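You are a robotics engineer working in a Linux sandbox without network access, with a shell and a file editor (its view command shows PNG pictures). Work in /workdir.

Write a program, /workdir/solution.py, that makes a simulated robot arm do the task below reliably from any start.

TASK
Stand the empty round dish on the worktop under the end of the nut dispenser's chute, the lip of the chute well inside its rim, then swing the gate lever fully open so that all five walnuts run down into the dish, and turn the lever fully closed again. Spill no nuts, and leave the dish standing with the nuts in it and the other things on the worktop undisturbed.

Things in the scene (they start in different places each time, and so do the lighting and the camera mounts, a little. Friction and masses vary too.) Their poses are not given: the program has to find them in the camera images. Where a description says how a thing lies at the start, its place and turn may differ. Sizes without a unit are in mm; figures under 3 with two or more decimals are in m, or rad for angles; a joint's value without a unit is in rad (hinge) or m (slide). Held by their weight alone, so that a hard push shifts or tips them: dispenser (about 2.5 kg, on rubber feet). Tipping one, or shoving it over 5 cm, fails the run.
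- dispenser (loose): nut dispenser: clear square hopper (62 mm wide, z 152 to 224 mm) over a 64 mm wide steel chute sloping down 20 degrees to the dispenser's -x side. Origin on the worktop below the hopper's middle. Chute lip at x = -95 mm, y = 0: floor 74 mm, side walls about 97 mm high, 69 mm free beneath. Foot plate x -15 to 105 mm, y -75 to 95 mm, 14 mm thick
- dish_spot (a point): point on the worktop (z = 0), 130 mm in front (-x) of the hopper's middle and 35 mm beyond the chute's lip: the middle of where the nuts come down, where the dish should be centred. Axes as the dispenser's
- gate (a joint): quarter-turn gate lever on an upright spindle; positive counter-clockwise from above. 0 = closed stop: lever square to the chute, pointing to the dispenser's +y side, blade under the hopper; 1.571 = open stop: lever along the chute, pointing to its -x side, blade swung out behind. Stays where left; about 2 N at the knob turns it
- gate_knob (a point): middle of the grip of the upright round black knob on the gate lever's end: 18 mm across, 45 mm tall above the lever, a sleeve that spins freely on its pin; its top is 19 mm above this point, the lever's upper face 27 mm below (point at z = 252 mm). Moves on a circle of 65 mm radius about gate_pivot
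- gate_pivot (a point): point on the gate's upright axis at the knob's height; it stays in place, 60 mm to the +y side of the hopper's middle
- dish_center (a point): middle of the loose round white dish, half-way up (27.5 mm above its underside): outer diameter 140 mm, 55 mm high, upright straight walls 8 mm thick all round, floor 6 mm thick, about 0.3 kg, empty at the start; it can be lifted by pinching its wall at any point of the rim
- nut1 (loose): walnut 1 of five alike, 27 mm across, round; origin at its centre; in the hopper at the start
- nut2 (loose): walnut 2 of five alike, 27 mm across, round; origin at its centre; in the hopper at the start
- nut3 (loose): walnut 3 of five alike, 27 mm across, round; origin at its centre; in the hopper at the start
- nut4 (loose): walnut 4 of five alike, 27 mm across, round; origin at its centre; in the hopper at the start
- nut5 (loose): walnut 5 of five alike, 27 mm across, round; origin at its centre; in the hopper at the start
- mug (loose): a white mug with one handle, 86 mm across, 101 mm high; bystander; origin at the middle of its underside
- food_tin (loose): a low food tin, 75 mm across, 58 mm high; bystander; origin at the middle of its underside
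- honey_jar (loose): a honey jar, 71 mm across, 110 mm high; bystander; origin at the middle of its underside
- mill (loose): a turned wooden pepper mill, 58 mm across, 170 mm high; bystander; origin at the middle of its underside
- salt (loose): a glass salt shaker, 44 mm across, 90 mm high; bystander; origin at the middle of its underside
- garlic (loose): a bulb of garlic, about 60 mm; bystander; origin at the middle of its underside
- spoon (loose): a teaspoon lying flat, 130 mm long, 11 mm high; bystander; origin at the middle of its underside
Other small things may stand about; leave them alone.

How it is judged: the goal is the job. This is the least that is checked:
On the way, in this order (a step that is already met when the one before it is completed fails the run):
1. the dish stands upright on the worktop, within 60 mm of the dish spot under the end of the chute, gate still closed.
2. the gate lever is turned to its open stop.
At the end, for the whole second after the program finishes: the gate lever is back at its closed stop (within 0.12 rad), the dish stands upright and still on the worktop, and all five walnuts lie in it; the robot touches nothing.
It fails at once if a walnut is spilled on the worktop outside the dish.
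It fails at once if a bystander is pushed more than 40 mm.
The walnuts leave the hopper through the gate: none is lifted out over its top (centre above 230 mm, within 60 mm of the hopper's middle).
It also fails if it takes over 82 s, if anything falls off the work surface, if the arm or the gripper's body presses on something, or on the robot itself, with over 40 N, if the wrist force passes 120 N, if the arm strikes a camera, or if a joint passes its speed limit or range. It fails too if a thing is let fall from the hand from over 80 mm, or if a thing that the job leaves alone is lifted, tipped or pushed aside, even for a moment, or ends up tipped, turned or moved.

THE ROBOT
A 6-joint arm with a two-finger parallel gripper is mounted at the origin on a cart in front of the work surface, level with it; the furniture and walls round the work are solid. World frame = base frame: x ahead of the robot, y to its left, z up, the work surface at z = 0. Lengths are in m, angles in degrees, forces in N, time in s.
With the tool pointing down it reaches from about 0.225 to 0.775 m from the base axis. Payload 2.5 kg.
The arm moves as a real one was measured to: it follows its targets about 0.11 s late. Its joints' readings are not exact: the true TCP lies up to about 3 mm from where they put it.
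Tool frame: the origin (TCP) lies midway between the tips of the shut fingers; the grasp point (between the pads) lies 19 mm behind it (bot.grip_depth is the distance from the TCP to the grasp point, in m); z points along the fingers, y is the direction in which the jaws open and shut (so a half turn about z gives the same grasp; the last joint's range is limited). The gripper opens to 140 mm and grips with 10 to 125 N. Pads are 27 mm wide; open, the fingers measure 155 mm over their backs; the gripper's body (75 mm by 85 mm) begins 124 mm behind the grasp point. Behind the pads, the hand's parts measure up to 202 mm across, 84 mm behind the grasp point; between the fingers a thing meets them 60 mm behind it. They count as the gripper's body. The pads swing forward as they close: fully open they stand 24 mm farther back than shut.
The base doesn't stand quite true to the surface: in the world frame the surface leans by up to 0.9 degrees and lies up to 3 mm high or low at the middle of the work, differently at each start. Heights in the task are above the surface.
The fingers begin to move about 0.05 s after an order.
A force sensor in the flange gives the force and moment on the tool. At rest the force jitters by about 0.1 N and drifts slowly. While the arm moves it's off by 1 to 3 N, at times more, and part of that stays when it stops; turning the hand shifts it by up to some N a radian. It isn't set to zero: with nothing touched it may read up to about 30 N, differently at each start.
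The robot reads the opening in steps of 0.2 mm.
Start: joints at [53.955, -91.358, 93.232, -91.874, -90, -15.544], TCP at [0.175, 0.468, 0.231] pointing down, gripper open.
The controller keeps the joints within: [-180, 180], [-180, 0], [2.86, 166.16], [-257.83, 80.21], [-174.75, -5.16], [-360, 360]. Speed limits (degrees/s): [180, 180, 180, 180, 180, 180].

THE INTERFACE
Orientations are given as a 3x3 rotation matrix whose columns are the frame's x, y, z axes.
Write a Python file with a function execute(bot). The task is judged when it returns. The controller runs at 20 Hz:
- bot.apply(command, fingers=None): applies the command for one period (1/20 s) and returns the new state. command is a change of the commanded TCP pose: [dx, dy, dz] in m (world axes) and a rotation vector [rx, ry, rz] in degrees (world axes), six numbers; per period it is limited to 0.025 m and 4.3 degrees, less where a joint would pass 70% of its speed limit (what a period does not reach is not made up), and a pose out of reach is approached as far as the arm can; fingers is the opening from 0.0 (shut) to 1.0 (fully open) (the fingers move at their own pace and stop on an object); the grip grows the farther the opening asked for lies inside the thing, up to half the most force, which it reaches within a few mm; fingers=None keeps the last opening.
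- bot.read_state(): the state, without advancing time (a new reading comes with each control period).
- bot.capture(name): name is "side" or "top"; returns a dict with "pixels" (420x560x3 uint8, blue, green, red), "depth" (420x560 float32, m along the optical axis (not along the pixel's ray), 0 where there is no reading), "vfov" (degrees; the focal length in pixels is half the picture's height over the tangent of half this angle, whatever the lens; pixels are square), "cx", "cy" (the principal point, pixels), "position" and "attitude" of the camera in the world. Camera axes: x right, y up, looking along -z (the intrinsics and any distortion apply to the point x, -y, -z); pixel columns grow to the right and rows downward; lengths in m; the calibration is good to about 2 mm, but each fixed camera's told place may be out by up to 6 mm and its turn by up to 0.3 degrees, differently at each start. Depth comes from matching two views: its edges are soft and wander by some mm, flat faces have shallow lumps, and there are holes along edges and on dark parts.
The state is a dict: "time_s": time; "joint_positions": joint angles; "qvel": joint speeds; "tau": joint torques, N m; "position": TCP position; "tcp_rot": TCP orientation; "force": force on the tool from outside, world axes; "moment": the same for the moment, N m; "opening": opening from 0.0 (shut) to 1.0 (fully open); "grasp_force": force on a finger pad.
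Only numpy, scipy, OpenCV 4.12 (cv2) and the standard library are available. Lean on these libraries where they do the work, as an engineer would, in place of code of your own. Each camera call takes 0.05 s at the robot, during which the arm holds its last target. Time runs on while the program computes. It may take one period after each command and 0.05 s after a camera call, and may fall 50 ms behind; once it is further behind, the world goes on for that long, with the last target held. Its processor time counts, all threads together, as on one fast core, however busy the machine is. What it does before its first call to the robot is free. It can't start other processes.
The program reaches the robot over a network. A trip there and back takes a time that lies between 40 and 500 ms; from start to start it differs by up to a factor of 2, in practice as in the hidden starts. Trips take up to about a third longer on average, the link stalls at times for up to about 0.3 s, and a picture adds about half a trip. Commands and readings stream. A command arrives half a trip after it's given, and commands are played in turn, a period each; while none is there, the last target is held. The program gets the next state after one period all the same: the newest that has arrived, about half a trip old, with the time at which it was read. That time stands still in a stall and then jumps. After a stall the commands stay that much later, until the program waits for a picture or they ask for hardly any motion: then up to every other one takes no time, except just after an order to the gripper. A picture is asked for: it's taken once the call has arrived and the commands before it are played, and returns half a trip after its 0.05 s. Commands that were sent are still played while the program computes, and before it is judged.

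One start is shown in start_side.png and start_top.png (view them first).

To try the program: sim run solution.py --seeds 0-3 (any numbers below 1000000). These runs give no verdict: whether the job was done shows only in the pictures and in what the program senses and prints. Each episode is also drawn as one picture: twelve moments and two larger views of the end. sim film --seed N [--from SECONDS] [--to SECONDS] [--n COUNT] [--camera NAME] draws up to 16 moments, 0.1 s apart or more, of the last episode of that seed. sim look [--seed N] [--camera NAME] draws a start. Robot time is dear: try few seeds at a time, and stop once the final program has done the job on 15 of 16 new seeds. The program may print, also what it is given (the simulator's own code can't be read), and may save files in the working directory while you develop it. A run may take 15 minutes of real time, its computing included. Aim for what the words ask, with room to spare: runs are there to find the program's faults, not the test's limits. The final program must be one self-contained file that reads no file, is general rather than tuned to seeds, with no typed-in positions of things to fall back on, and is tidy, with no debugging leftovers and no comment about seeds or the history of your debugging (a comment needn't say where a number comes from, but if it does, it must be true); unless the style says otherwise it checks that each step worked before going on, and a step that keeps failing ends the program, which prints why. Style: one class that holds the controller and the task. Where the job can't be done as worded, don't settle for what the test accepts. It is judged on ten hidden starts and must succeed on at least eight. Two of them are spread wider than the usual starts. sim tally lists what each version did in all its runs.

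View /workdir/start_side.png

View /workdir/start_top.png

```bash
cd /workdir; ls -la; sim --help; sim run --help; sim look --help; sim film --help; nproc; python3 -c "import matplotlib; print('mpl')"
```

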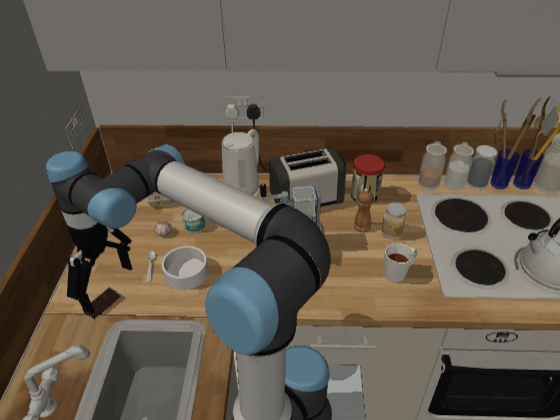

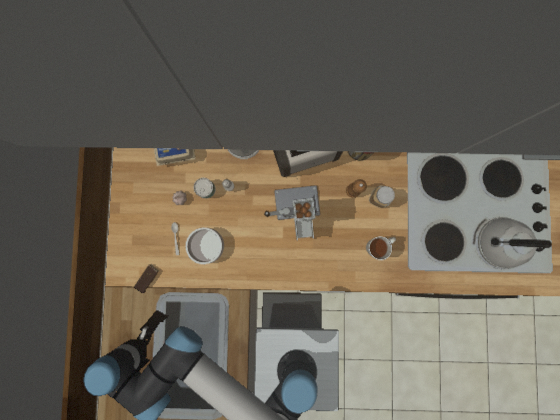

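```text
total 604
drwxr-xr-x  3 agent agent   4096 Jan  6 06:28 .
drwxr-xr-x 23 root  root    4096 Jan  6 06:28 ..
drwxr-xr-x  2 agent agent   4096 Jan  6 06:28 pics
-rw-r--r--  1 agent agent 262477 Jan  1  1970 start_side.png
-rw-r--r--  1 agent agent 335950 Jan  1  1970 start_top.png
usage: sim [-h] {run,look,film,tally} ...

positional arguments:
  {run,look,film,tally}

options:
  -h, --help            show this help message and exit
usage: sim run [-h] [--seeds SEEDS] [--film] program

positional arguments:
  program

options:
  -h, --help     show this help message and exit
  --seeds SEEDS
  --film
usage: sim look [-h] [--seed SEED] [--camera CAMERA]

options:
  -h, --help       show this help message and exit
  --seed SEED
  --camera CAMERA
usage: sim film [-h] [--seed SEED] [--from START] [--to STOP] [--n N]
                [--camera CAMERA]

options:
  -h, --help       show this help message and exit
  --seed SEED
  --from START
  --to STOP
  --n N
  --camera CAMERA
4
Traceback (most recent call last):
  File "<string>", line 1, in <module>
    import matplotlib; print('mpl')
    ^^^^^^^^^^^^^^^^^
ModuleNotFoundError: No module named 'matplotlib'
```

```bash
cd /workdir; mkdir -p d; cat > cap.py <<'E'
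import numpy as np, pickle, time, os
def execute(bot):
    s=bot.read_state(); print(s)
    out={'s':s}
    for n in ['top','side']:
        out[n]=[bot.capture(n) for _ in range(3)]
        print(n,{k:v for k,v in out[n][0].items() if k not in('pixels','depth')}, bot.read_state()['time_s'])
    print(bot.grip_depth, [a for a in dir(bot) if not a.startswith('_')])
    i=0
    while os.path.exists(f'd/cap{i}.pkl'): i+=1
    pickle.dump(out,open(f'd/cap{i}.pkl','wb'))
E
sim run cap.py --seeds 0-1; ls d pics; sim look --seed 2; sim tally
```

```text
seed 0: ran (3.13 s)
  peaks (forces smoothed over 0.04 s; joint_speed as a share of its limit): {'wrist_N': 0.02, 'joint_speed': 0.0}
  printed:
    {'time_s': 0.0, 'joint_positions': array([ 53.95474802, -91.35812043,  93.23237997, -91.87378245,
           -90.00021046, -15.5454909 ]), 'qvel': array([ 0.01634746, -0.01830869, -0.04269042, -0.02457782, -0.04486129,
           -0.0281139 ]), 'tau': array([ 1.63320167e-02, -2.27621328e+01, -2.36782231e+01, -2.66522436e+00,
           -1.42073098e-02,  1.58893596e-02]), 'position': array([0.17510725, 0.46833939, 0.23119296]), 'tcp_rot': array([[ 3.50203475e-01,  9.36673650e-01, -1.92970698e-06],
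           [ 9.36673650e-01, -3.50203475e-01, -8.89405307e-06],
           [-9.00661524e-06,  1.30722262e-06, -1.00000000e+00]]), 'force': array([  5.10052412,   9.27740401, -15.50610979]), 'moment': array([ 0.22645449, -0.29544855, -0.10162952]), 'grasp_force': 0.0, 'opening': 0.9995571428571428}
    top {'vfov': 58.612062369210065, 'cx': 277.2891164200532, 'cy': 205.7705853407549, 'position': array([0.50973228, 0.07383101, 1.47693637]), 'attitude': array([[ 0.00268085,  0.99742392, -0.07168213],
           [-0.99997382,  0.00219212, -0.00689579],
           [-0.00672089,  0.07169874,  0.99740369]])} 0.8167
    side {'vfov': 45.81703042507755, 'cx': 278.448654108765, 'cy': 216.0185706596835, 'position': array([-0.6322373 ,  0.01208336,  1.15527298]), 'attitude': array([[ 0.01358568,  0.63276083, -0.7742281 ],
           [-0.99959069, -0.01090186, -0.02645007],
           [-0.0251771 ,  0.77427054,  0.63235373]])} 1.7167
    0.0188 ['PlanningError', 'apply', 'capture', 'grip_depth', 'read_state']
seed 1: ran (3.13 s)
  peaks (forces smoothed over 0.04 s; joint_speed as a share of its limit): {'wrist_N': 0.03, 'joint_speed': 0.0}
  printed:
    {'time_s': 0.0, 'joint_positions': array([ 53.95543557, -91.35812043,  93.23169242, -91.87378245,
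           -90.00021046, -15.5441158 ]), 'qvel': array([-0.00520642,  0.01130622, -0.04314572, -0.02320749,  0.04730466,
            0.03905935]), 'tau': array([-3.14473710e-01, -2.21879135e+01, -2.36963924e+01, -2.68686672e+00,
            2.11915127e-02,  3.69629067e-02]), 'position': array([0.17510415, 0.46834495, 0.23119886]), 'tcp_rot': array([[ 3.50214716e-01,  9.36669447e-01,  5.13137165e-06],
           [ 9.36669447e-01, -3.50214716e-01,  8.08638649e-07],
           [ 2.55450898e-06,  4.52320189e-06, -1.00000000e+00]]), 'force': array([ 1.23629277, -9.21931057, -4.00857503]), 'moment': array([-0.09426568,  0.03849045, -0.10775826]), 'grasp_force': 0.0, 'opening': 0.9995571428571428}
    top {'vfov': 58.612062369210065, 'cx': 277.2891164200532, 'cy': 205.7705853407549, 'position': array([0.5273835 , 0.07667851, 1.47045473]), 'attitude': array([[-0.01922141,  0.99920379, -0.03496186],
           [-0.99979257, -0.01897369,  0.00740324],
           [ 0.00673399,  0.03509691,  0.99936123]])} 0.75
    side {'vfov': 45.81703042507755, 'cx': 278.448654108765, 'cy': 216.0185706596835, 'position': array([-0.60024985,  0.02769276,  1.19072757]), 'attitude': array([[ 0.00870214,  0.66015788, -0.75107646],
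           [-0.99994688,  0.00159533, -0.0101834 ],
           [-0.00552444,  0.75112517,  0.66013669]])} 1.75
    0.0188 ['PlanningError', 'apply', 'capture', 'grip_depth', 'read_state']
2 run
d:
cap0.pkl
cap1.pkl

pics:
picture: /workdir/pics/look_1.png
version 1, cap.py: 2 runs, on seeds 0-1; peak wrist force 0 N, highest fall 0 mm, largest shift of a thing to be left alone 0 mm
The program as it stands hasn't run.
```

```bash
cd /workdir; cat > viz.py <<'E'
import numpy as np, cv2, pickle,sys
def cloud(c):
    d=c['depth']; H,W=d.shape; f=H/2/np.tan(np.radians(c['vfov']/2))
    u,v=np.meshgrid(np.arange(W),np.arange(H))
    P=np.stack([(u-c['cx'])/f*d,-(v-c['cy'])/f*d,-d],-1)
    return P@c['attitude'].T+c['position']
if __name__=='__main__':
  for i in sys.argv[1:]:
    o=pickle.load(open(f'd/cap{i}.pkl','rb'))
    rows=[]
    for n,(x0,x1,y0,y1) in (('top',(140,430,130,300)),('side',(130,420,140,310))):
        c=o[n][0]; P=cloud(c); z=P[...,2]
        h=cv2.applyColorMap(np.clip((z+.02)/.3*255,0,255).astype(np.uint8),cv2.COLORMAP_TURBO); h[c['depth']==0]=0
        rows.append(np.hstack([cv2.resize(a[y0:y1,x0:x1],None,fx=3.4,fy=3.4,interpolation=k) for a,k in((c['pixels'],cv2.INTER_CUBIC),(h,cv2.INTER_NEAREST))]))
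    cv2.imwrite(f'd/v{i}.png',np.vstack(rows))
E
python3 viz.py 0 1
```

View /workdir/d/v0.png

View /workdir/d/v1.png

View /workdir/pics/look_1.png

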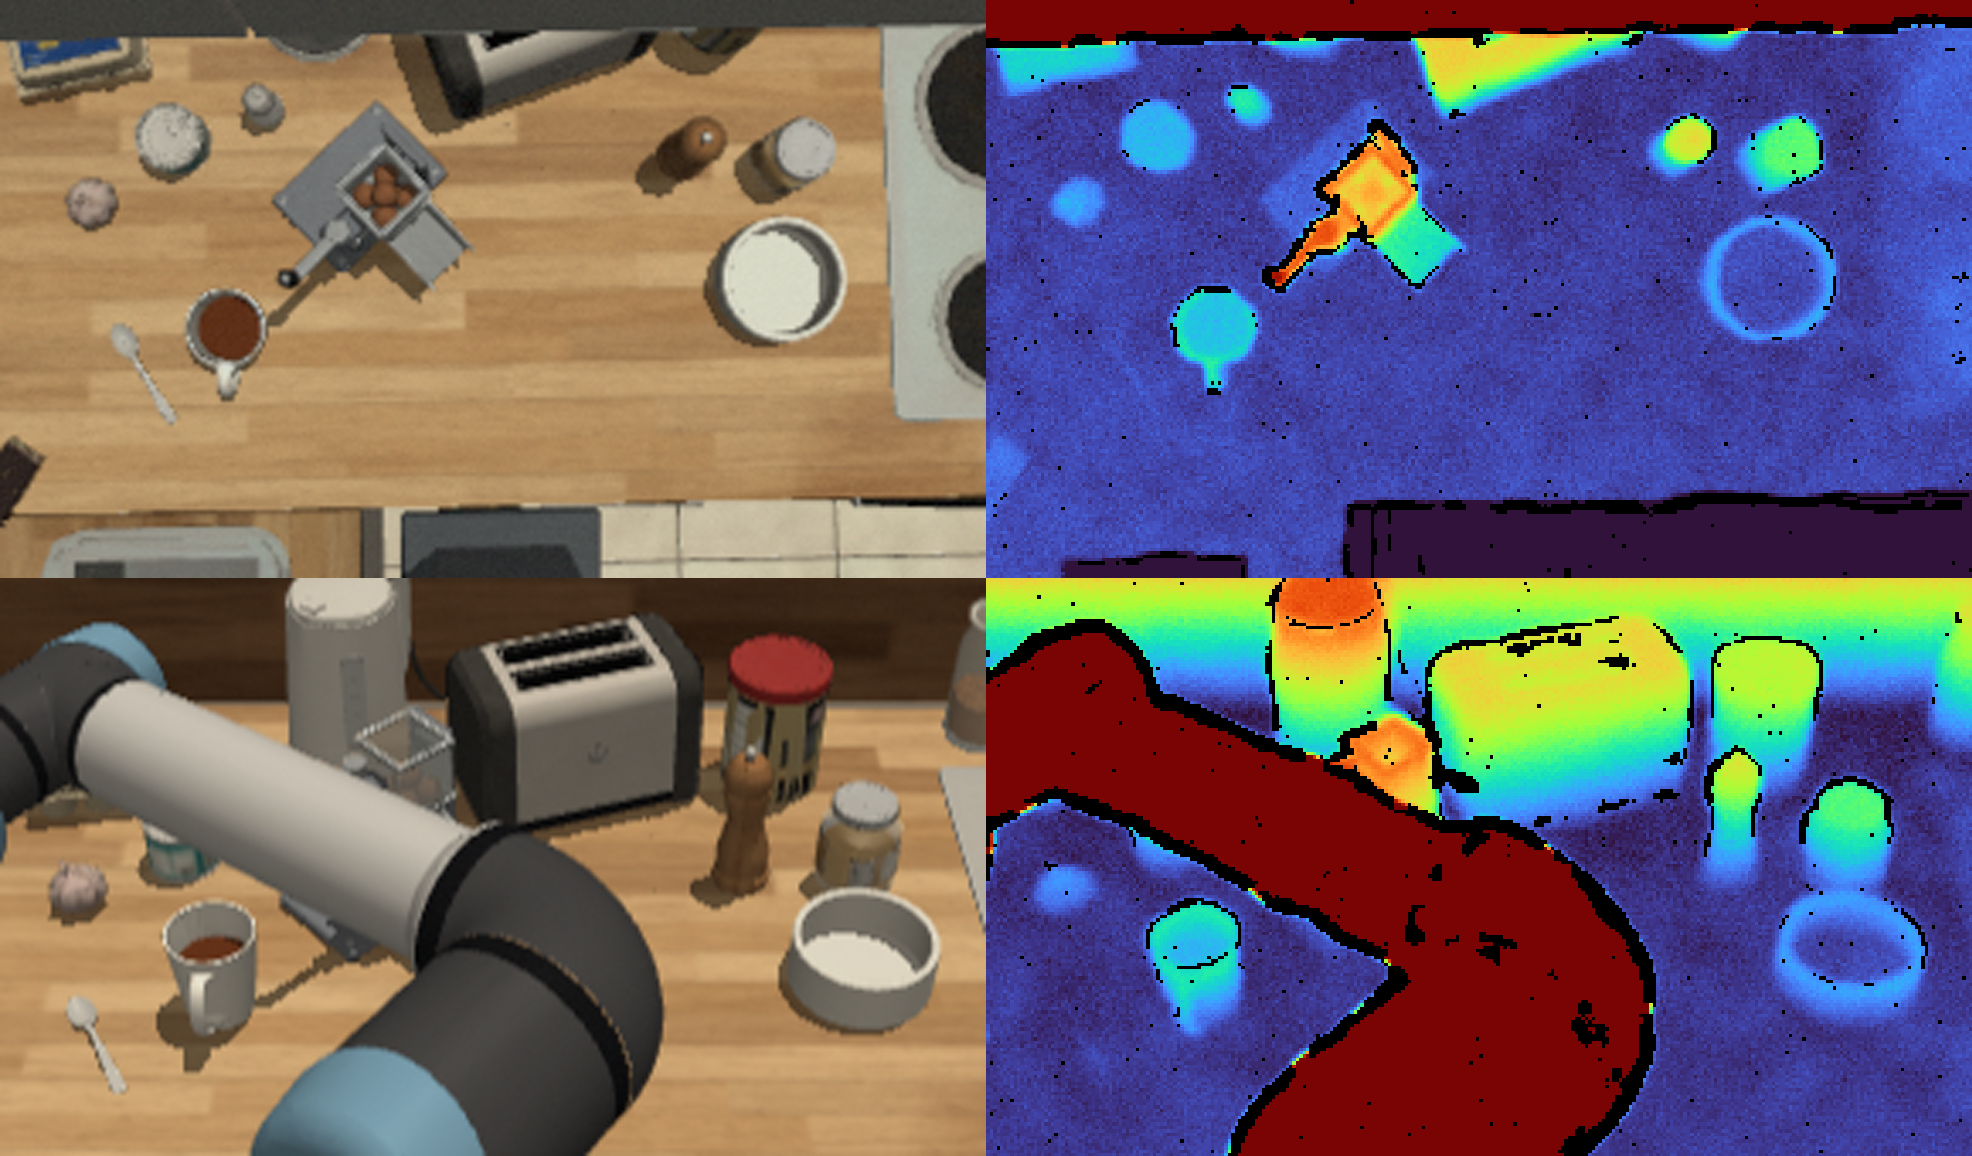

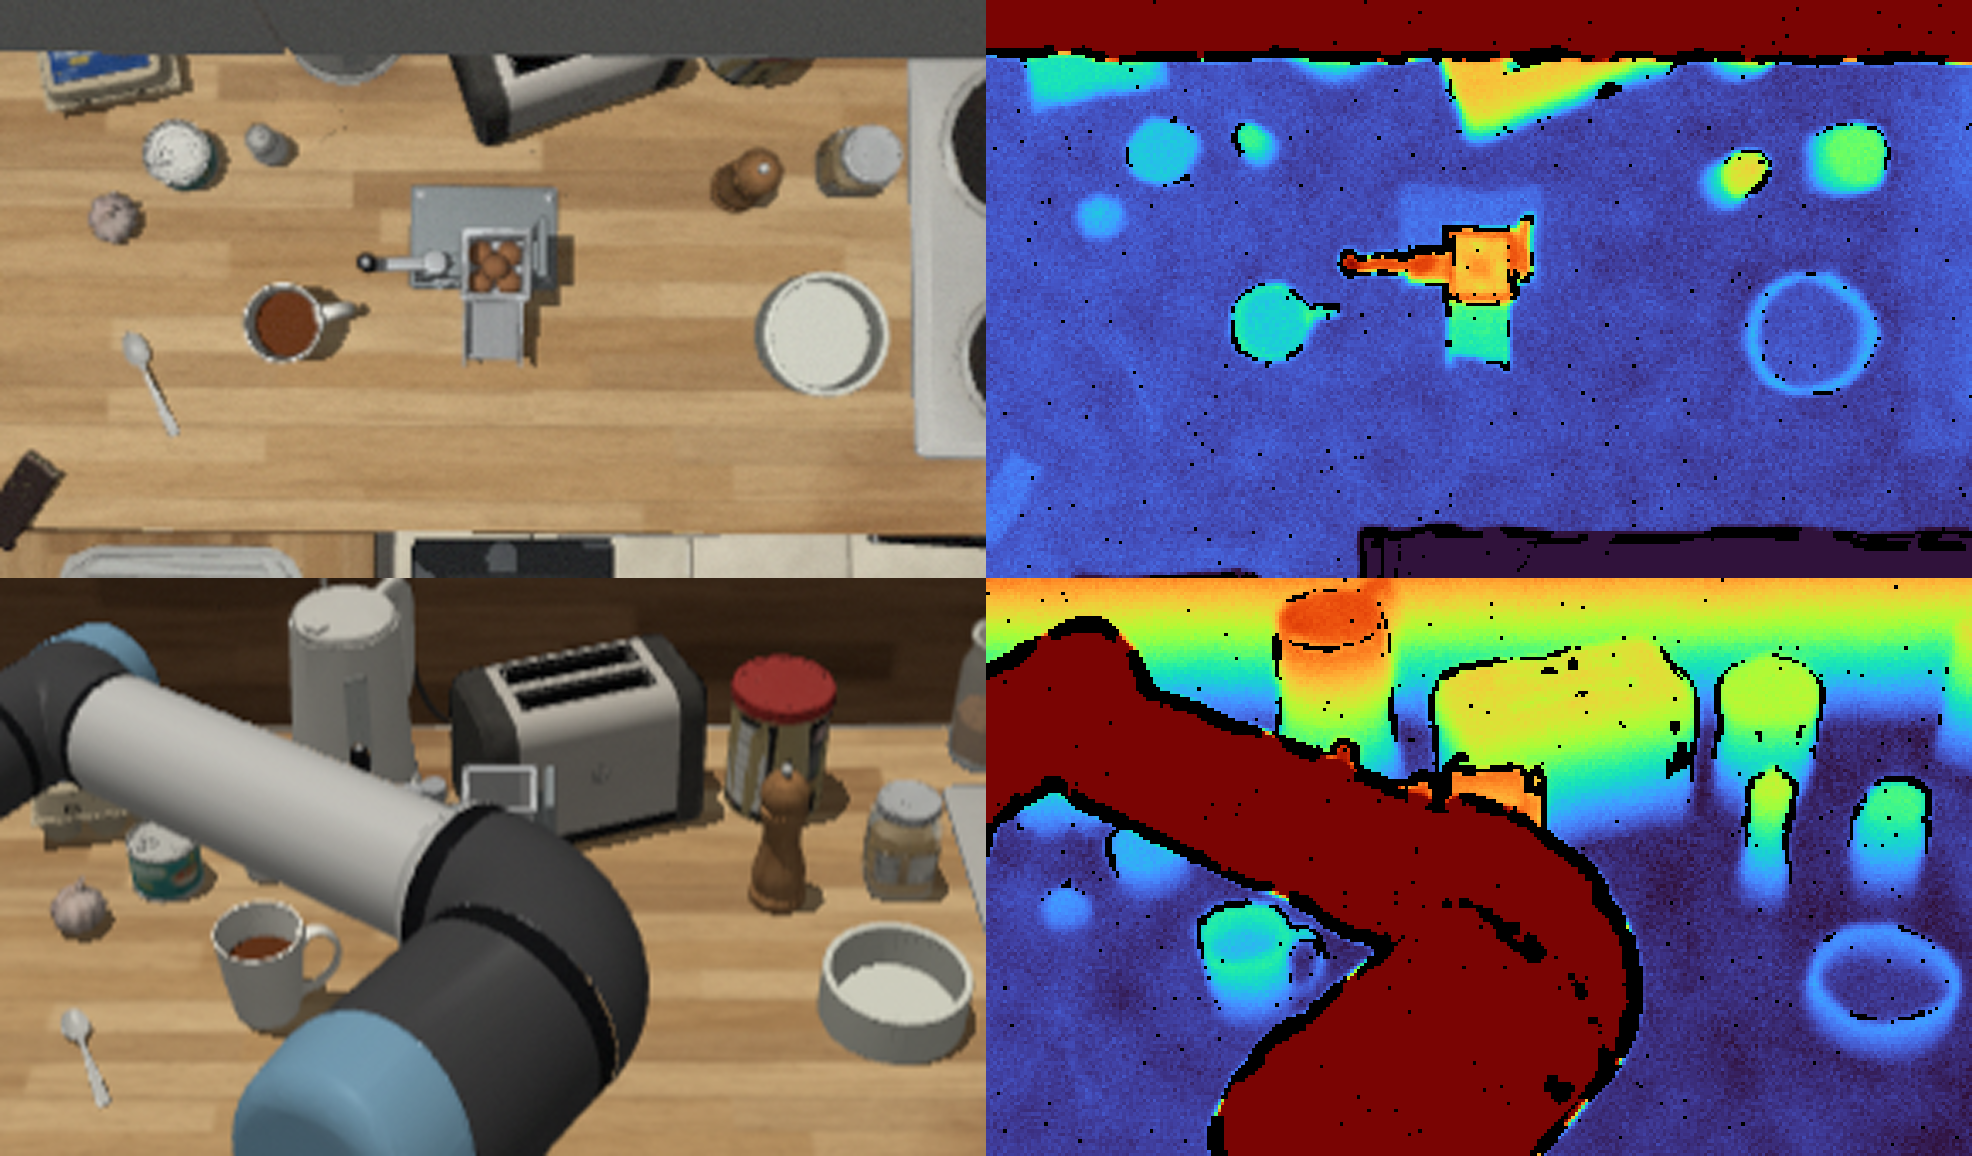

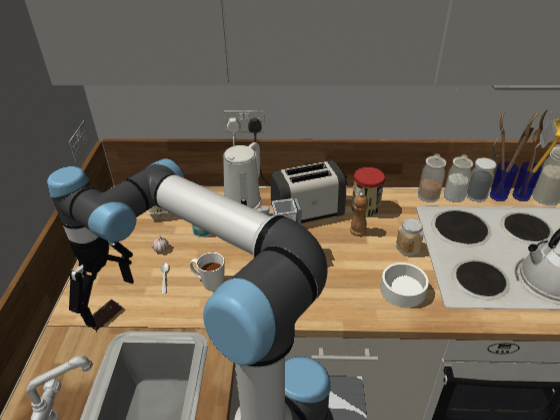

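```bash
cd /workdir; for s in $(seq 2 21); do sim look --seed $s --camera top; done | tail -3; ls pics; sim look --seed 0 --camera foo
python3 - <<'E'
import cv2,numpy as np
ims=[cv2.imread(f'pics/look_{i}.png') for i in range(2,22)]
print(ims[0].shape)
ims=[cv2.resize(i[125:310,130:440],None,fx=1.55,fy=1.55,interpolation=cv2.INTER_CUBIC) for i in ims]
cv2.imwrite('d/m.png',np.vstack([np.hstack(ims[k:k+4]) for k in range(0,20,4)]))
E
```

View /workdir/d/m.png

```text
picture: /workdir/pics/look_19.png
picture: /workdir/pics/look_20.png
picture: /workdir/pics/look_21.png
look_1.png
look_10.png
look_11.png
look_12.png
look_13.png
look_14.png
look_15.png
look_16.png
look_17.png
look_18.png
look_19.png
look_2.png
look_20.png
look_21.png
look_3.png
look_4.png
look_5.png
look_6.png
look_7.png
look_8.png
look_9.png
(420, 560, 3)
refused: cameras: side, top
```

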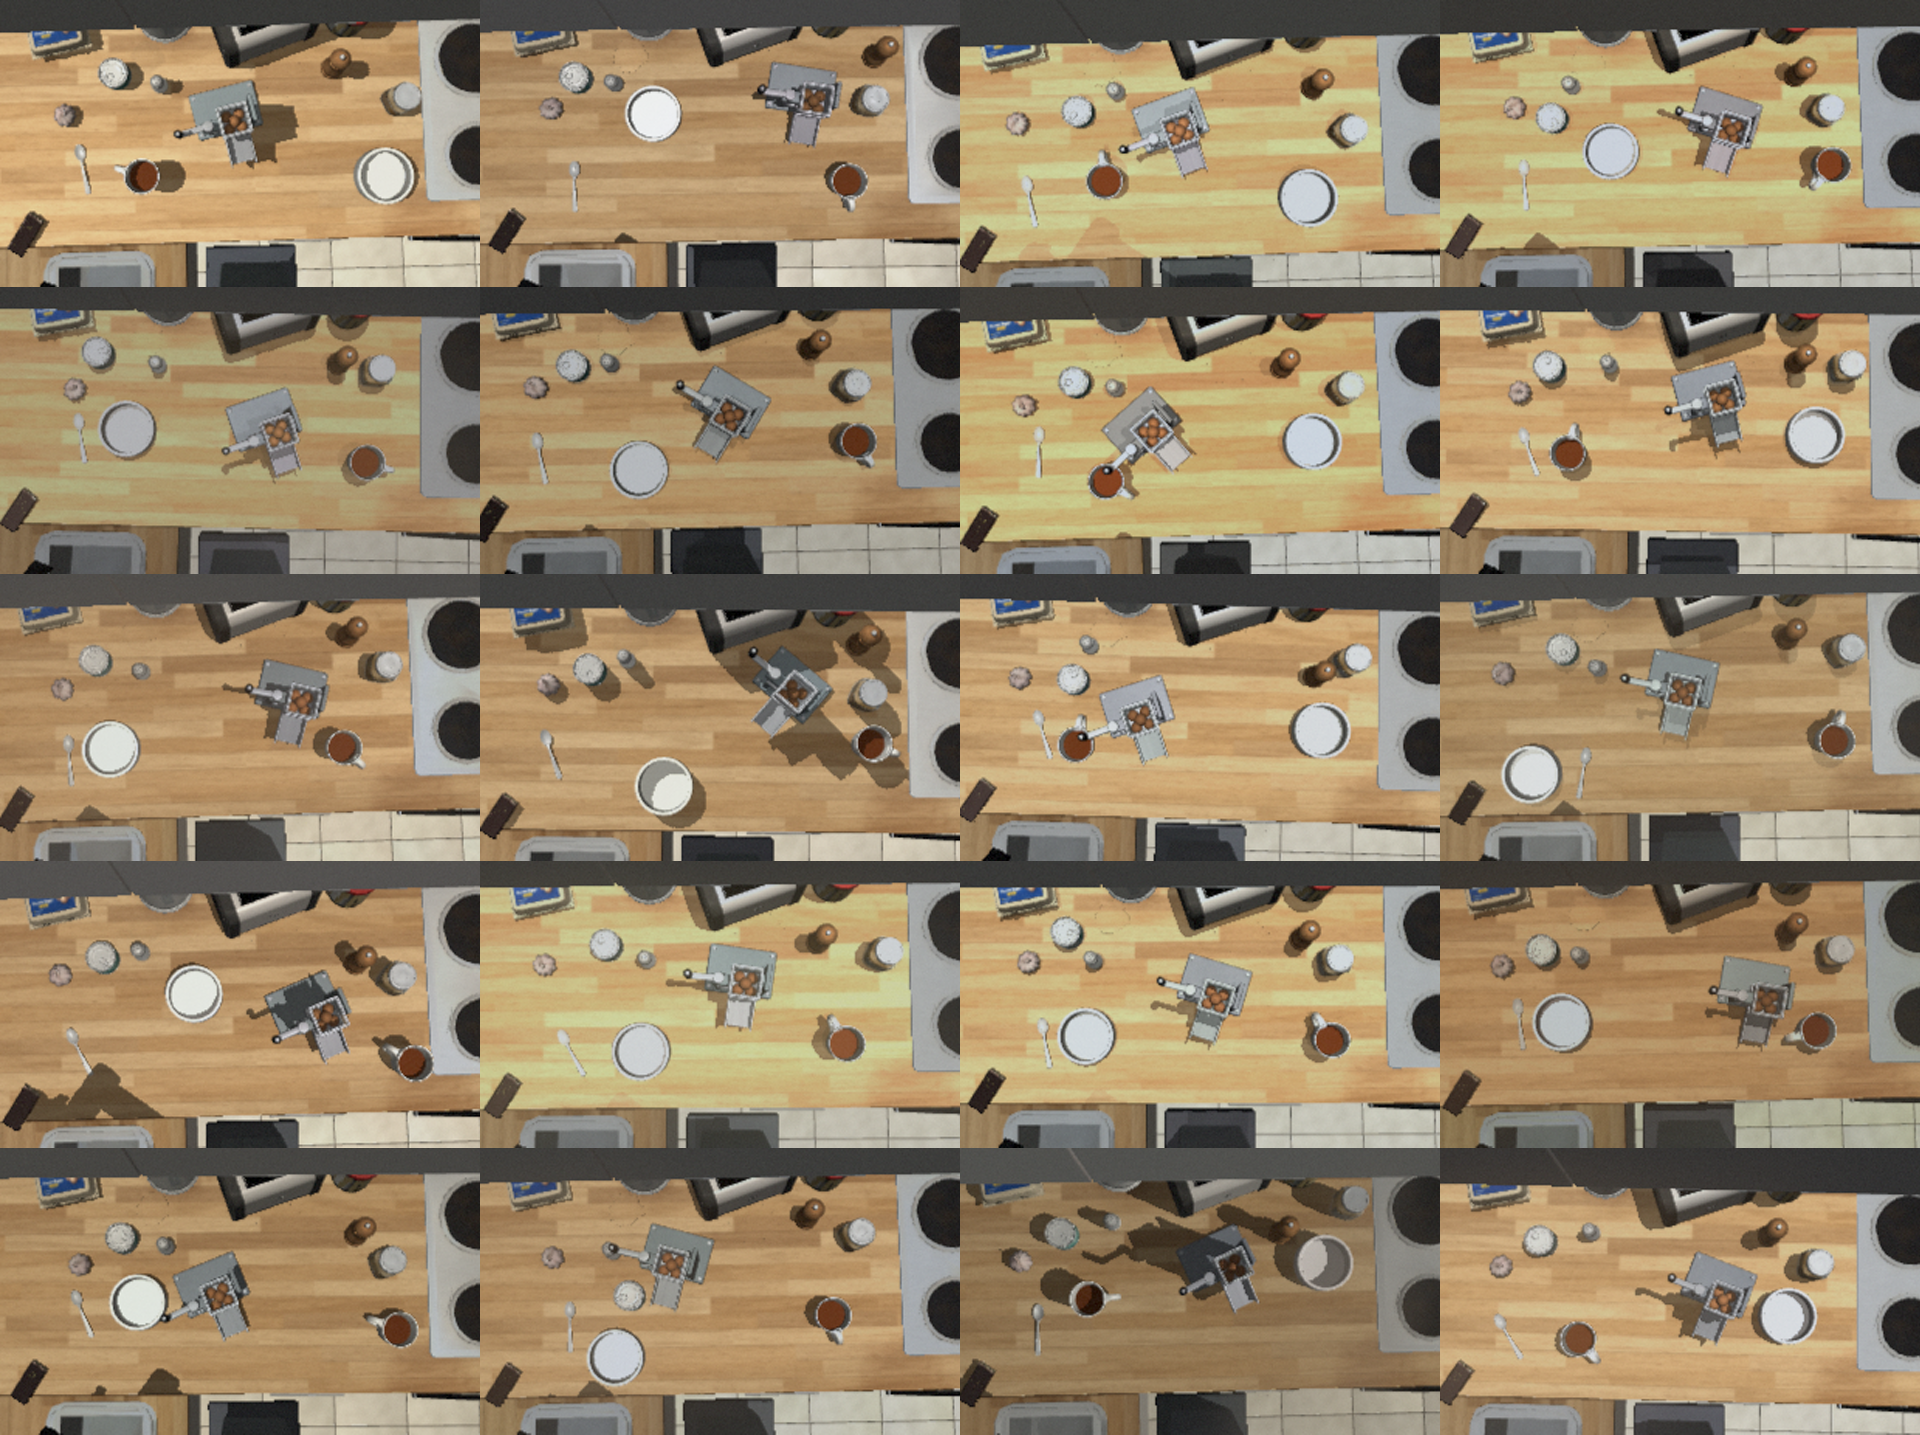

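```bash
cd /workdir; cat > an.py <<'E'
from viz import *
np.set_printoptions(precision=3,suppress=True,linewidth=250)
for i in (0,1):
    o=pickle.load(open(f'd/cap{i}.pkl','rb'))
    c=o['side'][0];P=cloud(c)
    print(P[0:135:8,330]); 
    c=o['top'][0];P=cloud(c)
    print(P[100:160:6,330]); print(P[270:300:3,370]); print(P[240,60:130:5])
    D=np.array([k['depth'] for k in o['top']])
    print('temporal',np.nanmedian(D[:,230:280,230:270].std(0)),'spatial',P[250:280,230:330,2].std(), cloud(dict(c,depth=D.mean(0)))[250:280,230:330,2][(D[:,250:280,230:330]>0).all(0)].std())
o=pickle.load(open(f'd/cap1.pkl','rb'));c=o['top'][0];P=cloud(c)
z=np.where(c['depth']>0,P[...,2]*1000,-1).astype(int)
np.set_printoptions(linewidth=300,threshold=100000)
print(z[190:240,242:306])
print(z[222:232,360:408])
# side profile
im=np.zeros((900,1500,3),np.uint8)
for n in ('side','top'):
    c=o[n][0];P=cloud(c)[c['depth']>0];col=c['pixels'][c['depth']>0]
    u=((P[:,0]+.3)*600).astype(int);v=(800-P[:,2]*600).astype(int);m=(u>=0)&(u<800)&(v>=0)&(v<900)
    im[v[m],u[m]]=col[m]
    u=(1150-(P[:,1])*400).astype(int);v=(500-P[:,0]*400).astype(int);m=(u>=800)&(u<1500)&(v>=0)&(v<900)&(P[:,2]>-.05)
    im[v[m],u[m]]=col[m]
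cv2.imwrite('d/p.png',cv2.convertScaleAbs(im,alpha=1.5))
E
python3 an.py
```

View /workdir/d/p.png

```text
[[ 0.735 -0.092  0.761]
 [ 0.727 -0.092  0.744]
 [ 0.726 -0.093  0.724]
 [ 0.732 -0.095  0.701]
 [ 0.733 -0.097  0.679]
 [ 0.732 -0.098  0.657]
 [ 0.727 -0.099  0.637]
 [ 0.726 -0.1    0.615]
 [ 0.725 -0.102  0.592]
 [ 0.725 -0.103  0.568]
 [ 1.031 -0.135  0.395]
 [ 1.032 -0.137  0.363]
 [ 1.021 -0.138  0.338]
 [ 1.032 -0.141  0.301]
 [ 1.029 -0.143  0.269]
 [ 1.029 -0.145  0.236]
 [ 1.026 -0.147  0.203]]
[[ 0.726 -0.02   0.846]
 [ 0.726 -0.025  0.813]
 [ 0.726 -0.031  0.775]
 [ 0.725 -0.037  0.736]
 [ 0.723 -0.042  0.696]
 [ 0.725 -0.052  0.635]
 [ 0.727 -0.062  0.566]
 [ 0.527  0.077  1.47 ]
 [ 0.804 -0.148 -0.002]
 [ 0.78  -0.147 -0.003]]
[[ 0.321 -0.291  0.005]
 [ 0.308 -0.292 -0.001]
 [ 0.527  0.077  1.47 ]
 [ 0.134 -0.522 -0.92 ]
 [ 0.115 -0.521 -0.919]
 [ 0.1   -0.515 -0.899]
 [ 0.077 -0.52  -0.922]
 [ 0.059 -0.518 -0.915]
 [ 0.04  -0.518 -0.918]
 [ 0.022 -0.517 -0.914]]
[[ 0.471  0.787  0.227]
 [ 0.471  0.777  0.216]
 [ 0.47   0.767  0.204]
 [ 0.468  0.767  0.173]
 [ 0.466  0.764  0.146]
 [ 0.464  0.769  0.101]
 [ 0.462  0.769  0.064]
 [ 0.46   0.768  0.027]
 [ 0.458  0.759  0.004]
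 [ 0.458  0.744 -0.004]
 [ 0.458  0.72   0.005]
 [ 0.457  0.701  0.004]
 [ 0.457  0.683  0.001]
 [ 0.456  0.663  0.002]]
temporal 0.0021949564 spatial 0.3650553731107302 0.0035290941090643253
[[ 0.716 -0.093  0.772]
 [ 0.715 -0.094  0.753]
 [ 0.713 -0.095  0.733]
 [ 0.719 -0.096  0.71 ]
 [ 0.719 -0.097  0.689]
 [ 0.72  -0.098  0.667]
 [ 0.717 -0.098  0.646]
 [ 0.72  -0.099  0.623]
 [ 0.723 -0.101  0.599]
 [ 0.719 -0.101  0.577]
 [ 1.011 -0.127  0.422]
 [ 1.025 -0.129  0.387]
 [ 1.014 -0.13   0.361]
 [ 1.013 -0.131  0.33 ]
 [ 1.019 -0.133  0.296]
 [ 1.015 -0.133  0.265]
 [ 1.019 -0.135  0.229]]
[[ 0.722 -0.006  0.89 ]
 [ 0.722 -0.01   0.861]
 [ 0.722 -0.014  0.832]
 [ 0.721 -0.018  0.799]
 [ 0.72  -0.023  0.765]
 [ 0.721 -0.029  0.718]
 [ 0.721 -0.036  0.669]
 [ 0.722 -0.043  0.614]
 [ 0.816 -0.107  0.138]
 [ 0.816 -0.121  0.038]]
[[ 0.365 -0.278  0.002]
 [ 0.354 -0.278  0.002]
 [ 0.341 -0.28  -0.007]
 [ 0.33  -0.278 -0.002]
 [ 0.319 -0.277  0.002]
 [ 0.51   0.074  1.477]
 [ 0.17  -0.485 -0.871]
 [ 0.147 -0.491 -0.899]
 [ 0.125 -0.496 -0.922]
 [ 0.108 -0.494 -0.914]]
[[0.484 0.776 0.282]
 [0.484 0.777 0.253]
 [0.483 0.778 0.222]
 [0.483 0.76  0.224]
 [0.483 0.758 0.195]
 [0.482 0.76  0.159]
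 [0.481 0.76  0.124]
 [0.481 0.76  0.087]
 [0.48  0.763 0.041]
 [0.479 0.759 0.01 ]
 [0.479 0.738 0.011]
 [0.479 0.721 0.006]
 [0.479 0.698 0.014]
 [0.479 0.682 0.004]]
temporal 0.0022714464 spatial 0.10395132878585632 0.002504631367843546
[[  3   6   4   4   0   0   4   6   7   6  -1   9   2   0  -3   1  10   3  11   8  15  16  14  21  16  18  20  20  19  21  14  19  18  16  14  23  23  24  20  19  13  25  15  13  21  19  24  22  22  23  16  23  23  17  21  18  18  17  22  14  14  16   7   4]
 [  5   3   5   7   4   3   3   9   5   2   4   0   2   6   4   7   4   3   8  14  16  20  20  24  15  19  23  24  20  19  17  14  22  15  20  14  24  22  15  20  16  20  14  17  20  19  22  18  25  21  12  20  15  18  13  22  22  21  26  23  14  15   8   5]
 [  6   9   0   4   7   5   1   4   2   3   4   0   3  -2   0   9   5   4  13  10  17  15  16  19  15  15  19  18  19  16  16  19  19  16  17  13  22  20  16  16  23  17  21  19  17  19  24  22  19  13  21  20  15  14  16  27  50  58  53  31  18  16   1   7]
 [ -2   1   3   5   8  11  12   1   9   3   9   6   6  -5   1   6   7   9   7  13  15  16  20  20  20  16  19  24  17  19  18  16  18  18  18  19  16  21  21  19  20  23  18  18  20  16  20  18  21  19  12  10  17  13  23  61  -1  -1  -1  51  18  15   4   9]
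 [  4   0   0  11   6   5   6   3   2   2  10   3   5   1   5   2   6   5   5  12  16  23  23  16  18  20  21  20  21  20  21  21  18  16  22  17  22  23  15  20  19  21  21  22  17  17  18  26  15  21  13  24  21  17  41  -1  -1  -1  -1  52  21  11   6  13]
 [  3   4  11   5   1   5   1   0   7   8   1   5   4   8   2   5   1   4   2  11  17  19  23  23  25  15  14  20  22  17  19  28  22  23  23  32  42  36  30  37  30  24  16  20  23  24  16  22  24  17  24  21  22  34  83 161 197 179  -1  46  20  12   0   9]
 [  1   6   0   3   5   5   0   8   2   0   2   6   3   4   2   5   4   3   2  10  18  19  19  22  23  17  20  19  17  21  19  26  -1  -1  -1  -1  -1  -1  -1  -1  -1  -1  -1  63  59  57  53  56  54  56  65  -1  66  72 124 183 205 176  90  44  19  11   9   6]
 [  3   2   0   6   1   2   2   5   5   5   0  -1   8   4   6   1   7   8   3  12  18  22  19  14  16  20  21  18  15  13  16  36  -1  -1  -1  -1  -1  -1 197 193 183  -1  -1  -1  -1  -1  -1  -1  -1  -1  -1  -1 152 134 159 199 205 167  83  32  15  12   6   4]
 [  1   5   1   5   3   5   3   2   3   3   2   6   9   9   6   3   8   7  11  14  14  20  22  18  20  15  19  21  13  16  19  28  -1  -1 212 210 207 206 212 211 209 212 214 211 202 208 201 203 212 206 213 210 204 190 184 197 202 151  74  28  16  10   4   8]
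 [  6   0   1   6   2   1   6   9   6   2   7   7   7  12   5   4   7   7  12  14  15  21  23  20  18  17  19  20  19  12  19  26  -1  -1 210  -1 191 190 193 197 196 196 203 199 205 206 208 213 206 208 211 219 221 204 198 202 195 148  71  23  17   9   1  10]
 [ -1   4   6   4   7  -2   0   0   0   0   6   1   7   7   5   8   4   9   2  14  17  16  24  28  15  17  18  18  23  20  23  21  -1  -1  -1  -1 178 178 179 181 173 177 175 176 182 190 194 190 191 182 195 214 219 214 202 207 198 147  71  29  13  10   3   1]
 [  3   2   5   1   8   5   5   5   1   3   2   6   4   6   6   9  10   4   8  14  17  16  17  23  20  23  26  22  19  23  20  24  -1  -1  -1  -1 175 173 178 177 170 158 163 168 168 178 178 183 177 170 178 208 218 219 210 209 195 142  66  20  15   7   3   3]
 [  0   2   8  21  19  16  14   4   8  -1   7   6   5  13   9  10   6   9  14  13  22  19  -1  35  -1  -1  -1  -1  -1  -1  -1  -1  -1  -1  -1  -1 175 176 173 177 176 166 159 161 170 173 179 174 175 172 180  -1 221 219 212 216 197 150  67  26  11   6   3   7]
 [  0   9  29  -1  -1  -1  41  17   7   3   7  15  15  18  21  27  37  26  -1  37  34  40  -1  -1  -1  -1  -1  -1  -1  -1  -1  -1  -1  -1  -1  -1 182 177 180 173 173 171  -1 167 172 177 179 176 176 172 179 207 223 221 213 218 212 162  72  26  11   1   1   6]
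 [  4  15  -1  -1  -1  -1  -1  52  30  19  36  52  -1  -1  -1  -1  -1  -1  -1  -1  -1  -1  -1  -1  -1  -1  -1  -1  -1 182  -1  -1  -1 181 210  -1 182 177 180 180 183 179 180 171 182 181 174 176 180 174 188 206 220 223 217 211 213 169  -1  26  15   8   5   4]
 [  8  38  -1  -1 238 231  -1  -1  -1  -1 123  -1  -1  -1 182  -1  -1  -1  -1  -1  -1  -1  -1  -1 209 220 222 228 227 215 207 195 199 200 218  -1 180 175 184 183 187 191 183 188 182 183 176 176 176 178 185 202 222 222 220 213 213 180  -1  33  15   9   5   6]
 [  7  50  -1 239 262 262 237  -1  -1  -1 195 210 215 227 224 223 222 215 207  -1  -1  -1 207 220 224 228 234 232 229 225 219 206 204 209 218  -1 173 174 181 184 189 193 195 195 191 189 178 185 173 174 181  -1 226 225 217 211 216 181  -1  34   9   5   3   0]
 [  5  -1  -1 247 264 274 265 247 230 220 222 229 230 226 226 227 228 230 225 221 218 225 226 227 236 233 231 232 228 223 209 206 205 212 218  -1 174 169 174 189 189 198 199 194 194 192 181 181 168 168 174 198 220 222 210 210 207 189  -1  36  18   5   1   2]
 [  9  45  -1  -1 257 264 262 254 237 230 225 218 215 214 217 221 222 222 220 215 219 218 218 228 233 230 231 233 228 215 207 201 199 209 214 196 174 164 170  -1 192 195 195 195 199 190 185 176 168 162 168 199 218 212 209 215 214 188 114  42  21   8  10   1]
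 [  0  25  -1  -1  -1  -1  -1 203 195 181 172 165 149  -1  -1  -1 184 193 198 182 178  -1 209 219 224 230 228 224 218 209 206 199 207 210 213 199 171 169 173 179 194 198 199 198 198 194 182 178 166 165 173  -1 211  -1 199 201 208 182 114  36  17   7   8   1]
 [  0   3  29  -1  -1  -1  -1  -1  -1  -1  -1  58  53  -1  -1  -1  -1  -1  -1 106  91 119 173 203 215 218 212 207 200 202 197 199 203 208 220 204 179 179 176 177 187 192 191 193 195 192 184 176 169 172 167  -1 202  -1  -1 185 186  -1  -1  32  16  15   8   0]
 [  5   3  11  21  -1  -1  28  23  14   8  13  17  15  11  13  12  25  36  41  38  41  76 143 175 185 184 188 184 185 179 185 184 191 200 217 200 177 176 179 183 183 185 186 184 188 188 180 177 176 168 172  -1  -1  -1  -1 159  -1  -1  57  31  15   3   7   1]
 [  7   4   0  10   8  10   6   5   2  -2   7   5   7   4   3   0   1  10  11   6  23  46  91 112 117 120 136 135 127 131 131 135 155 184 209 200 185 178 181 175 174 177 174 176 180 179 180 180 175 172 178  -1  -1  -1 122  -1  -1  -1  31  21  13   4   1   6]
 [  2   3   5  11   3   0  -1   9   7   2  10   1   5   4   3   6   3   2   5  15  19  26  39  51  46  55  66  -1  -1  -1  -1  -1  -1  -1 202 196 184 180 179 175 178 169 167 169 170 176 176 179 170 175 176 199  -1  -1  83  60  42  26  14  13  13  13   5   2]
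 [  8   5   4  10   7   5   4   0   4   4   7   4   7   4   7   6   7   0   4  11  17  14  21  14  27  22  26  23  26  19  27  41  -1  -1 193 199 187 176 177 175 176 176 167 159 163 172 172 181 167 168 177 200  -1  -1  -1  18  17   7  11  19  12   2   4   2]
 [  5   0  11   3  -1   9  -1   5   2   5   6   3   3   0   2   4   6   5   2   6  15  12   6   6   7   9  14  13   8  15   4  16  -1  -1 192 202 180 185 182 188 184 175 178 171 179 176 181 181 180 184 184 199  -1  -1  -1  11   3   9   5  12  10   5   3   3]
 [  8   6   3  11   1   3   0   2   4  12   8   7   3   4   4   3  11   0   1  10   5   6   2   7   0   9   7   4   9   6   6  14  -1  -1  -1 205  -1 201 203 199 202  -1 193 193 196 198 199  -1 198 197 204 211 190  -1  -1   8  11   5   3   3   0   5   2   1]
 [  7   7   2   3  -1   1   4   2   8   8   4   6   9   4   2   1   1   3   6   5   3  -1   7   0   6  14  10   0  10   4  -1  13  -1  -1  -1  -1  -1 209 206 216 205 205 208 208 208 202 208 208 207 210 204 200  -1  -1  33   7  11   1   6   6   6   0   4   1]
 [  4   5   6   2   6   5   6   2   9  10   7   6   9   3   2   2   0   0   8   8   5   6   5   4   5   3   1   5   3   1   7   8  -1  -1 130 150  -1  -1 172 176 185 182 176 181 177 181 179 183  -1 185 181 161 116  52  13   5   9  10   4   4   4  -2   0  -1]
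 [ -1  -1   0  10  -2   5   6   3   3   6   5   8   5   9   6  10   2  -2   5   4   0   4   1   3   5   2   4   2   4  11   4   6  23  -1 103 122 110 115 125  -1  -1  -1  -1  -1  -1  -1  -1  -1  -1 147 141 111  68  19  14   9   4   5   3   1   6   2   3   1]
 [ -1  -1  -2   3  -2   2   3   6   8   5   1   0   7   4  -2   3   2   4   1   6   8   3   5   0   5   4   7   0   8  -1  11   9  21  -1  -1 112 102  97 103 107 107 105 104 103 105 103 107 108 106 109 111  89  40  12   2   9  11   4   3   4   3   6   2  -1]
 [ 56  -1  12   5   0   1   9   6   3   8   7   6  -2  -2  13  -1   6   4   3   4   1   9   3  -1   3   4  12   5   3   4   6  11  20  -1  -1 105 103 102  92  97  99  99  93  92  97  93  97  98  96  97 101  66  29   7   7   5   2   8   4   5   4   6   7   6]
 [ 50  29  14   7  -1   6   3   3  -1   3   0   5   6   7   1   2   4   6   6  -1   4  11  -1  -1   2   7   8   0   2   2   9   9  19  -1  -1 100  99  97  91 101  99  96  93  94  94  99  95  93  90  95  95  77  30   6   8   0   6   5   2  -2   7   0   5   1]
 [ 20  17   1  -5   0  -3   4   0  -1   0   8   2   8   4   7   1   2   6   5  11   3  12   7   4   3   5   4   5  11   6  15   2  13  33  94 104  97  96  98  94  96  -1  96  97  96  96 101  90  95  96  99  69  31   5   5   9   5   5  11   9   2   7   8   4]
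 [  1   0  -1   4  -1   5  -1   6   6   7   4   4   4  10   2  -1   4   0   3  11  11   6   7   5   5   3   9   7   5   8   1  11  18  46  82  97  92  90  91  91  94  93  94  95  92  98  99  82  96  95  97  -1  21   3   4   1   6   6   5  11   1   5   0   1]
 [  4   1  -3   0   2   2   3   5   2   5   2   6   1   4  -1   3   1   6   1   9   4   6   7   7   4  10   5  10  10   9   8  11  12  47  86  96  89  91  91  87  87  89  92  92  91  93  87  89  87  94  86  -1  28   6   7   9   9   1   3   5   5   0   3   1]
 [ -2  -2   1   0   0   5   1   5   4   8  13   3   1   6   4   4   4   9   3   1   3   6  -1  11   4  10  10   4  12   4   7   7  11  49  83  87  95  87  90  89  89  91  88  88  88  96  92  87  86 100  93  -1  21   0   5   4   1   6   4   7   7   9   6   1]
 [ -1   0  -1  -1   4   3   3   4   6  -1   4   8   3   3   6   9   3   3   7   4   2   5   6   4   6   6  11   7  14  10   6   7  14  45  79  90  93  86  84  90  89  96  92  95  96  96  90  90  86  92  91  -1  24   0  -1   2   7   0  -4   1   0   7  11   5]
 [  0   6   4   1   2   9   8   8   5   7   3   8   5   6  -1   5   3   9   7  10   5   6   1  10   5   4  10   4  11   7   6   5  15  50  86  94  86  91  88  86  81  88  88  92  92  88  88  88  87  86  84  -1  25   3   3   0   5  -1   0   4   0   2   5   1]
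 [  2   4   0   4   3   0   3   0  10   6   1   5   4   9   4   5   5   3   6   3   7   7   8   5   3   4   5   4   7   8   3   6  12  45  82  94  86  83  83  86  83  84  84  89  85  87  89  85  86  85  87  64  27   6   0  -1   1   0  -4   3   7   0   4   0]
 [  3   5   1   4   7   7   5   6   7   9   1   7   1   6   9   4   5   7   6   3   8   9   7   6   3   1   1   4   3   7   8  11  14  -1  -1  93  89  87  85  83  93  82  87  86  91  88  86  85  90  84  86  67  20   0  -1   3  -1   3   5   0   3   6   6  -2]
 [  1  -3   3   7   9   7   7   7   7   6   7   3   8   4   1   5   8  14   1  13   9   6   5   4   7   8   9  10   8   9   9  12  15  -1  -1  85  84  86  83  88  82  87  79  82  84  85  89  88  82  83  87  65  17   0   1   2   0   3   3   4   4  -2  -1  -3]
 [  0   0   2   2   5   2   5   5   3   5   3   4   8   3   7  11   8   6  11   7   7   5   1   4   8   5   5   6   6   5   6   9  15  46  77  84  84  80  78  83  81  81  82  85  84  89  90  82  89  86  94  67  26   0   2   2   1  -5  -2   2  -2   5   0   5]
 [ -1   7   5   5   4   1   6   6   8   5   8   2   5   2   5   0  10   2   5  10   7   6   4   2   8   6  10   4   5   3   6   6  15  45  78  77  77  74  77  81  81  80  86  82  87  79  86  84  85  85  85  70  26   7   3   0   1   1   1   4   0  -1  -1   0]
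 [  7  10   7   0  14   6   5   7   4   0   9   6  10   5   4   4   9  11   7  12   6   3   3   4   3   0  10   5  -4   7   5   7  17  48  62  58  49  48  55  58  63  61  70  74  76  78  82  83  78  85  90  64  21   5   3  -1   1   4   1   1   2  -3   6   2]
 [  4   7   0   9   9   6  11   3   3   5   1   5   2   6  10   5   3   5   5  12   1   9   2   6   2   7   2   6   3   4   7   7  16  41  60  31  19  17  21  27  26  23  35  45  58  63  70  72  71  74  86  67  25  12   2   6   3  -1   5  -3   1   2   7   4]
 [  8   8   5   5   8  13   8   4   9   3   5   2   2   2   5   5   1   3   6   6   0   8   7   3   2   6   5   7   2   3   8  11  13  34  42  24  13   7  12  10   3  11  16  22  38  -1  -1  -1  -1  -1  80  -1  27   1   3   6   3  -1  -6   0   2   2   0  -2]
 [  4  13   6  11   6   7   9   7   4   7   6   1   4   2  14   3   4   0   4   8   5   1   2   2   3   0   0   3   2   0   8   6   7  24  26  23  16   5  13   2   3   2   7   4  15  13  17  19  25  -1  -1  -1  22  10   2   3   1   0  -4   5   0   0   1   3]
 [  0   0   0   7  12   3   7   4   7   1   9   7   4   7  10  10  10   3   3   0  13   1   3   4   1   1   6  -1   4   6   4   2   7  14  17   9   5  10   5  10   2  10   4   6  10  12  13   2  11  26  -1  -1  13   4   2   8   2   7  -1   0   2   3  -3   0]
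 [  6   9   3  16   5  12   7   3   5   8   2   6   3   5   5   9   8   0  -1   3   5   0   0   3  -3   4   3   6  -1   2   1   1   6   7  11   4  14   3  10   6   3   6   0   7   3   5   1   7   5   8  22  18  11   1   2   7   7   5  -4   4  -3   5   3   3]]
[[ 0 -4 -1 12 23 38 41 40 30 10  7  3  7  3  3  4  7  4  8  6  7  6  6 12  6  9  5  2  4  1  8  0  7  4 10 17 25 34 45 45 36 20  6  0 -7 -8  0 -3]
 [ 0  0 -1 16 32 45 39 40 23  5  4  2  4  2 10  0  3  6  3  2  3  5  8  5  8  8 -1  7  5  9  2  0  8  7  5 14 22 37 43 41 41 -1 12 -6 -3 -5 -6 -3]
 [-3  2  8 18 29 39 45 29 11 -1  3  5  3  5  5  3  4  3  6  8  4  8  7 16  9  5  3  0  0  7  5  5  0  7  1 10 17 34 35 45 41 38  5 -7  1  5 -5 -5]
 [ 1  6 13 -1 32 43 45 27  4  6  8  5  8  6  5  7  3 13  5 10 13  5  2  8  7  6  0  2  3  9  1  5  2  5 14  8 20 26 36 40 48 32 13  5 -2 -3  3 -4]
 [-1  4  8 26 43 49 46 25 10  7  6  1  2  2  9  8  9  5  6  6  8  3  2  7 10  5  5  4  5  2  0  3  6  5  5 13 19 31 39 43 45 45 24  2  0 -3 -2 -1]
 [-4  2 15 24 40 51 37 28 12  5  4  7 -1 11  4  5  1  7  7  6  2  6  8  9  3  3  1  2  2  8  3  8  5  3  9 11 20 27 36 48 50 52 31  7  0  0  0 -2]
 [ 7  6 15 31 43 52 44 22 12  5  5  4  8  7  5  8  3  4  6  7 12  2  4  7  5 10  9  6  0  5  5  5  3  5 13  7 21 32 43 48 48 47 29 13  2 -3 -5  3]
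 [ 4  0 21 28 45 45 39 22 11  9  6  7  5 10 10  7  6  9  6  6 12 10  7  8 10  7  4  0  7  6  4  6  6  9  8 14 19 31 31 47 50 42 -1  7  1  2 -1 -6]
 [ 0  8 18 27 37 46 36 21 13 -1  8  6  5 11 11 11  5  9 10  2  8  8  5  8  7  4  8  8  7  4 11  7  5  3  5 10 26 32 47 49 50 42 26 12  1  3 -1 -2]
 [ 0  6 13 31 39 50 44 24 13  8  7  6 11 11 10  5  7  5  1  4  7  2  8  6  4  8  5  3  7  4  6  3  3  3  4 18 22 36 39 48 44 -1 14  4  0 -1  1 -2]]
```

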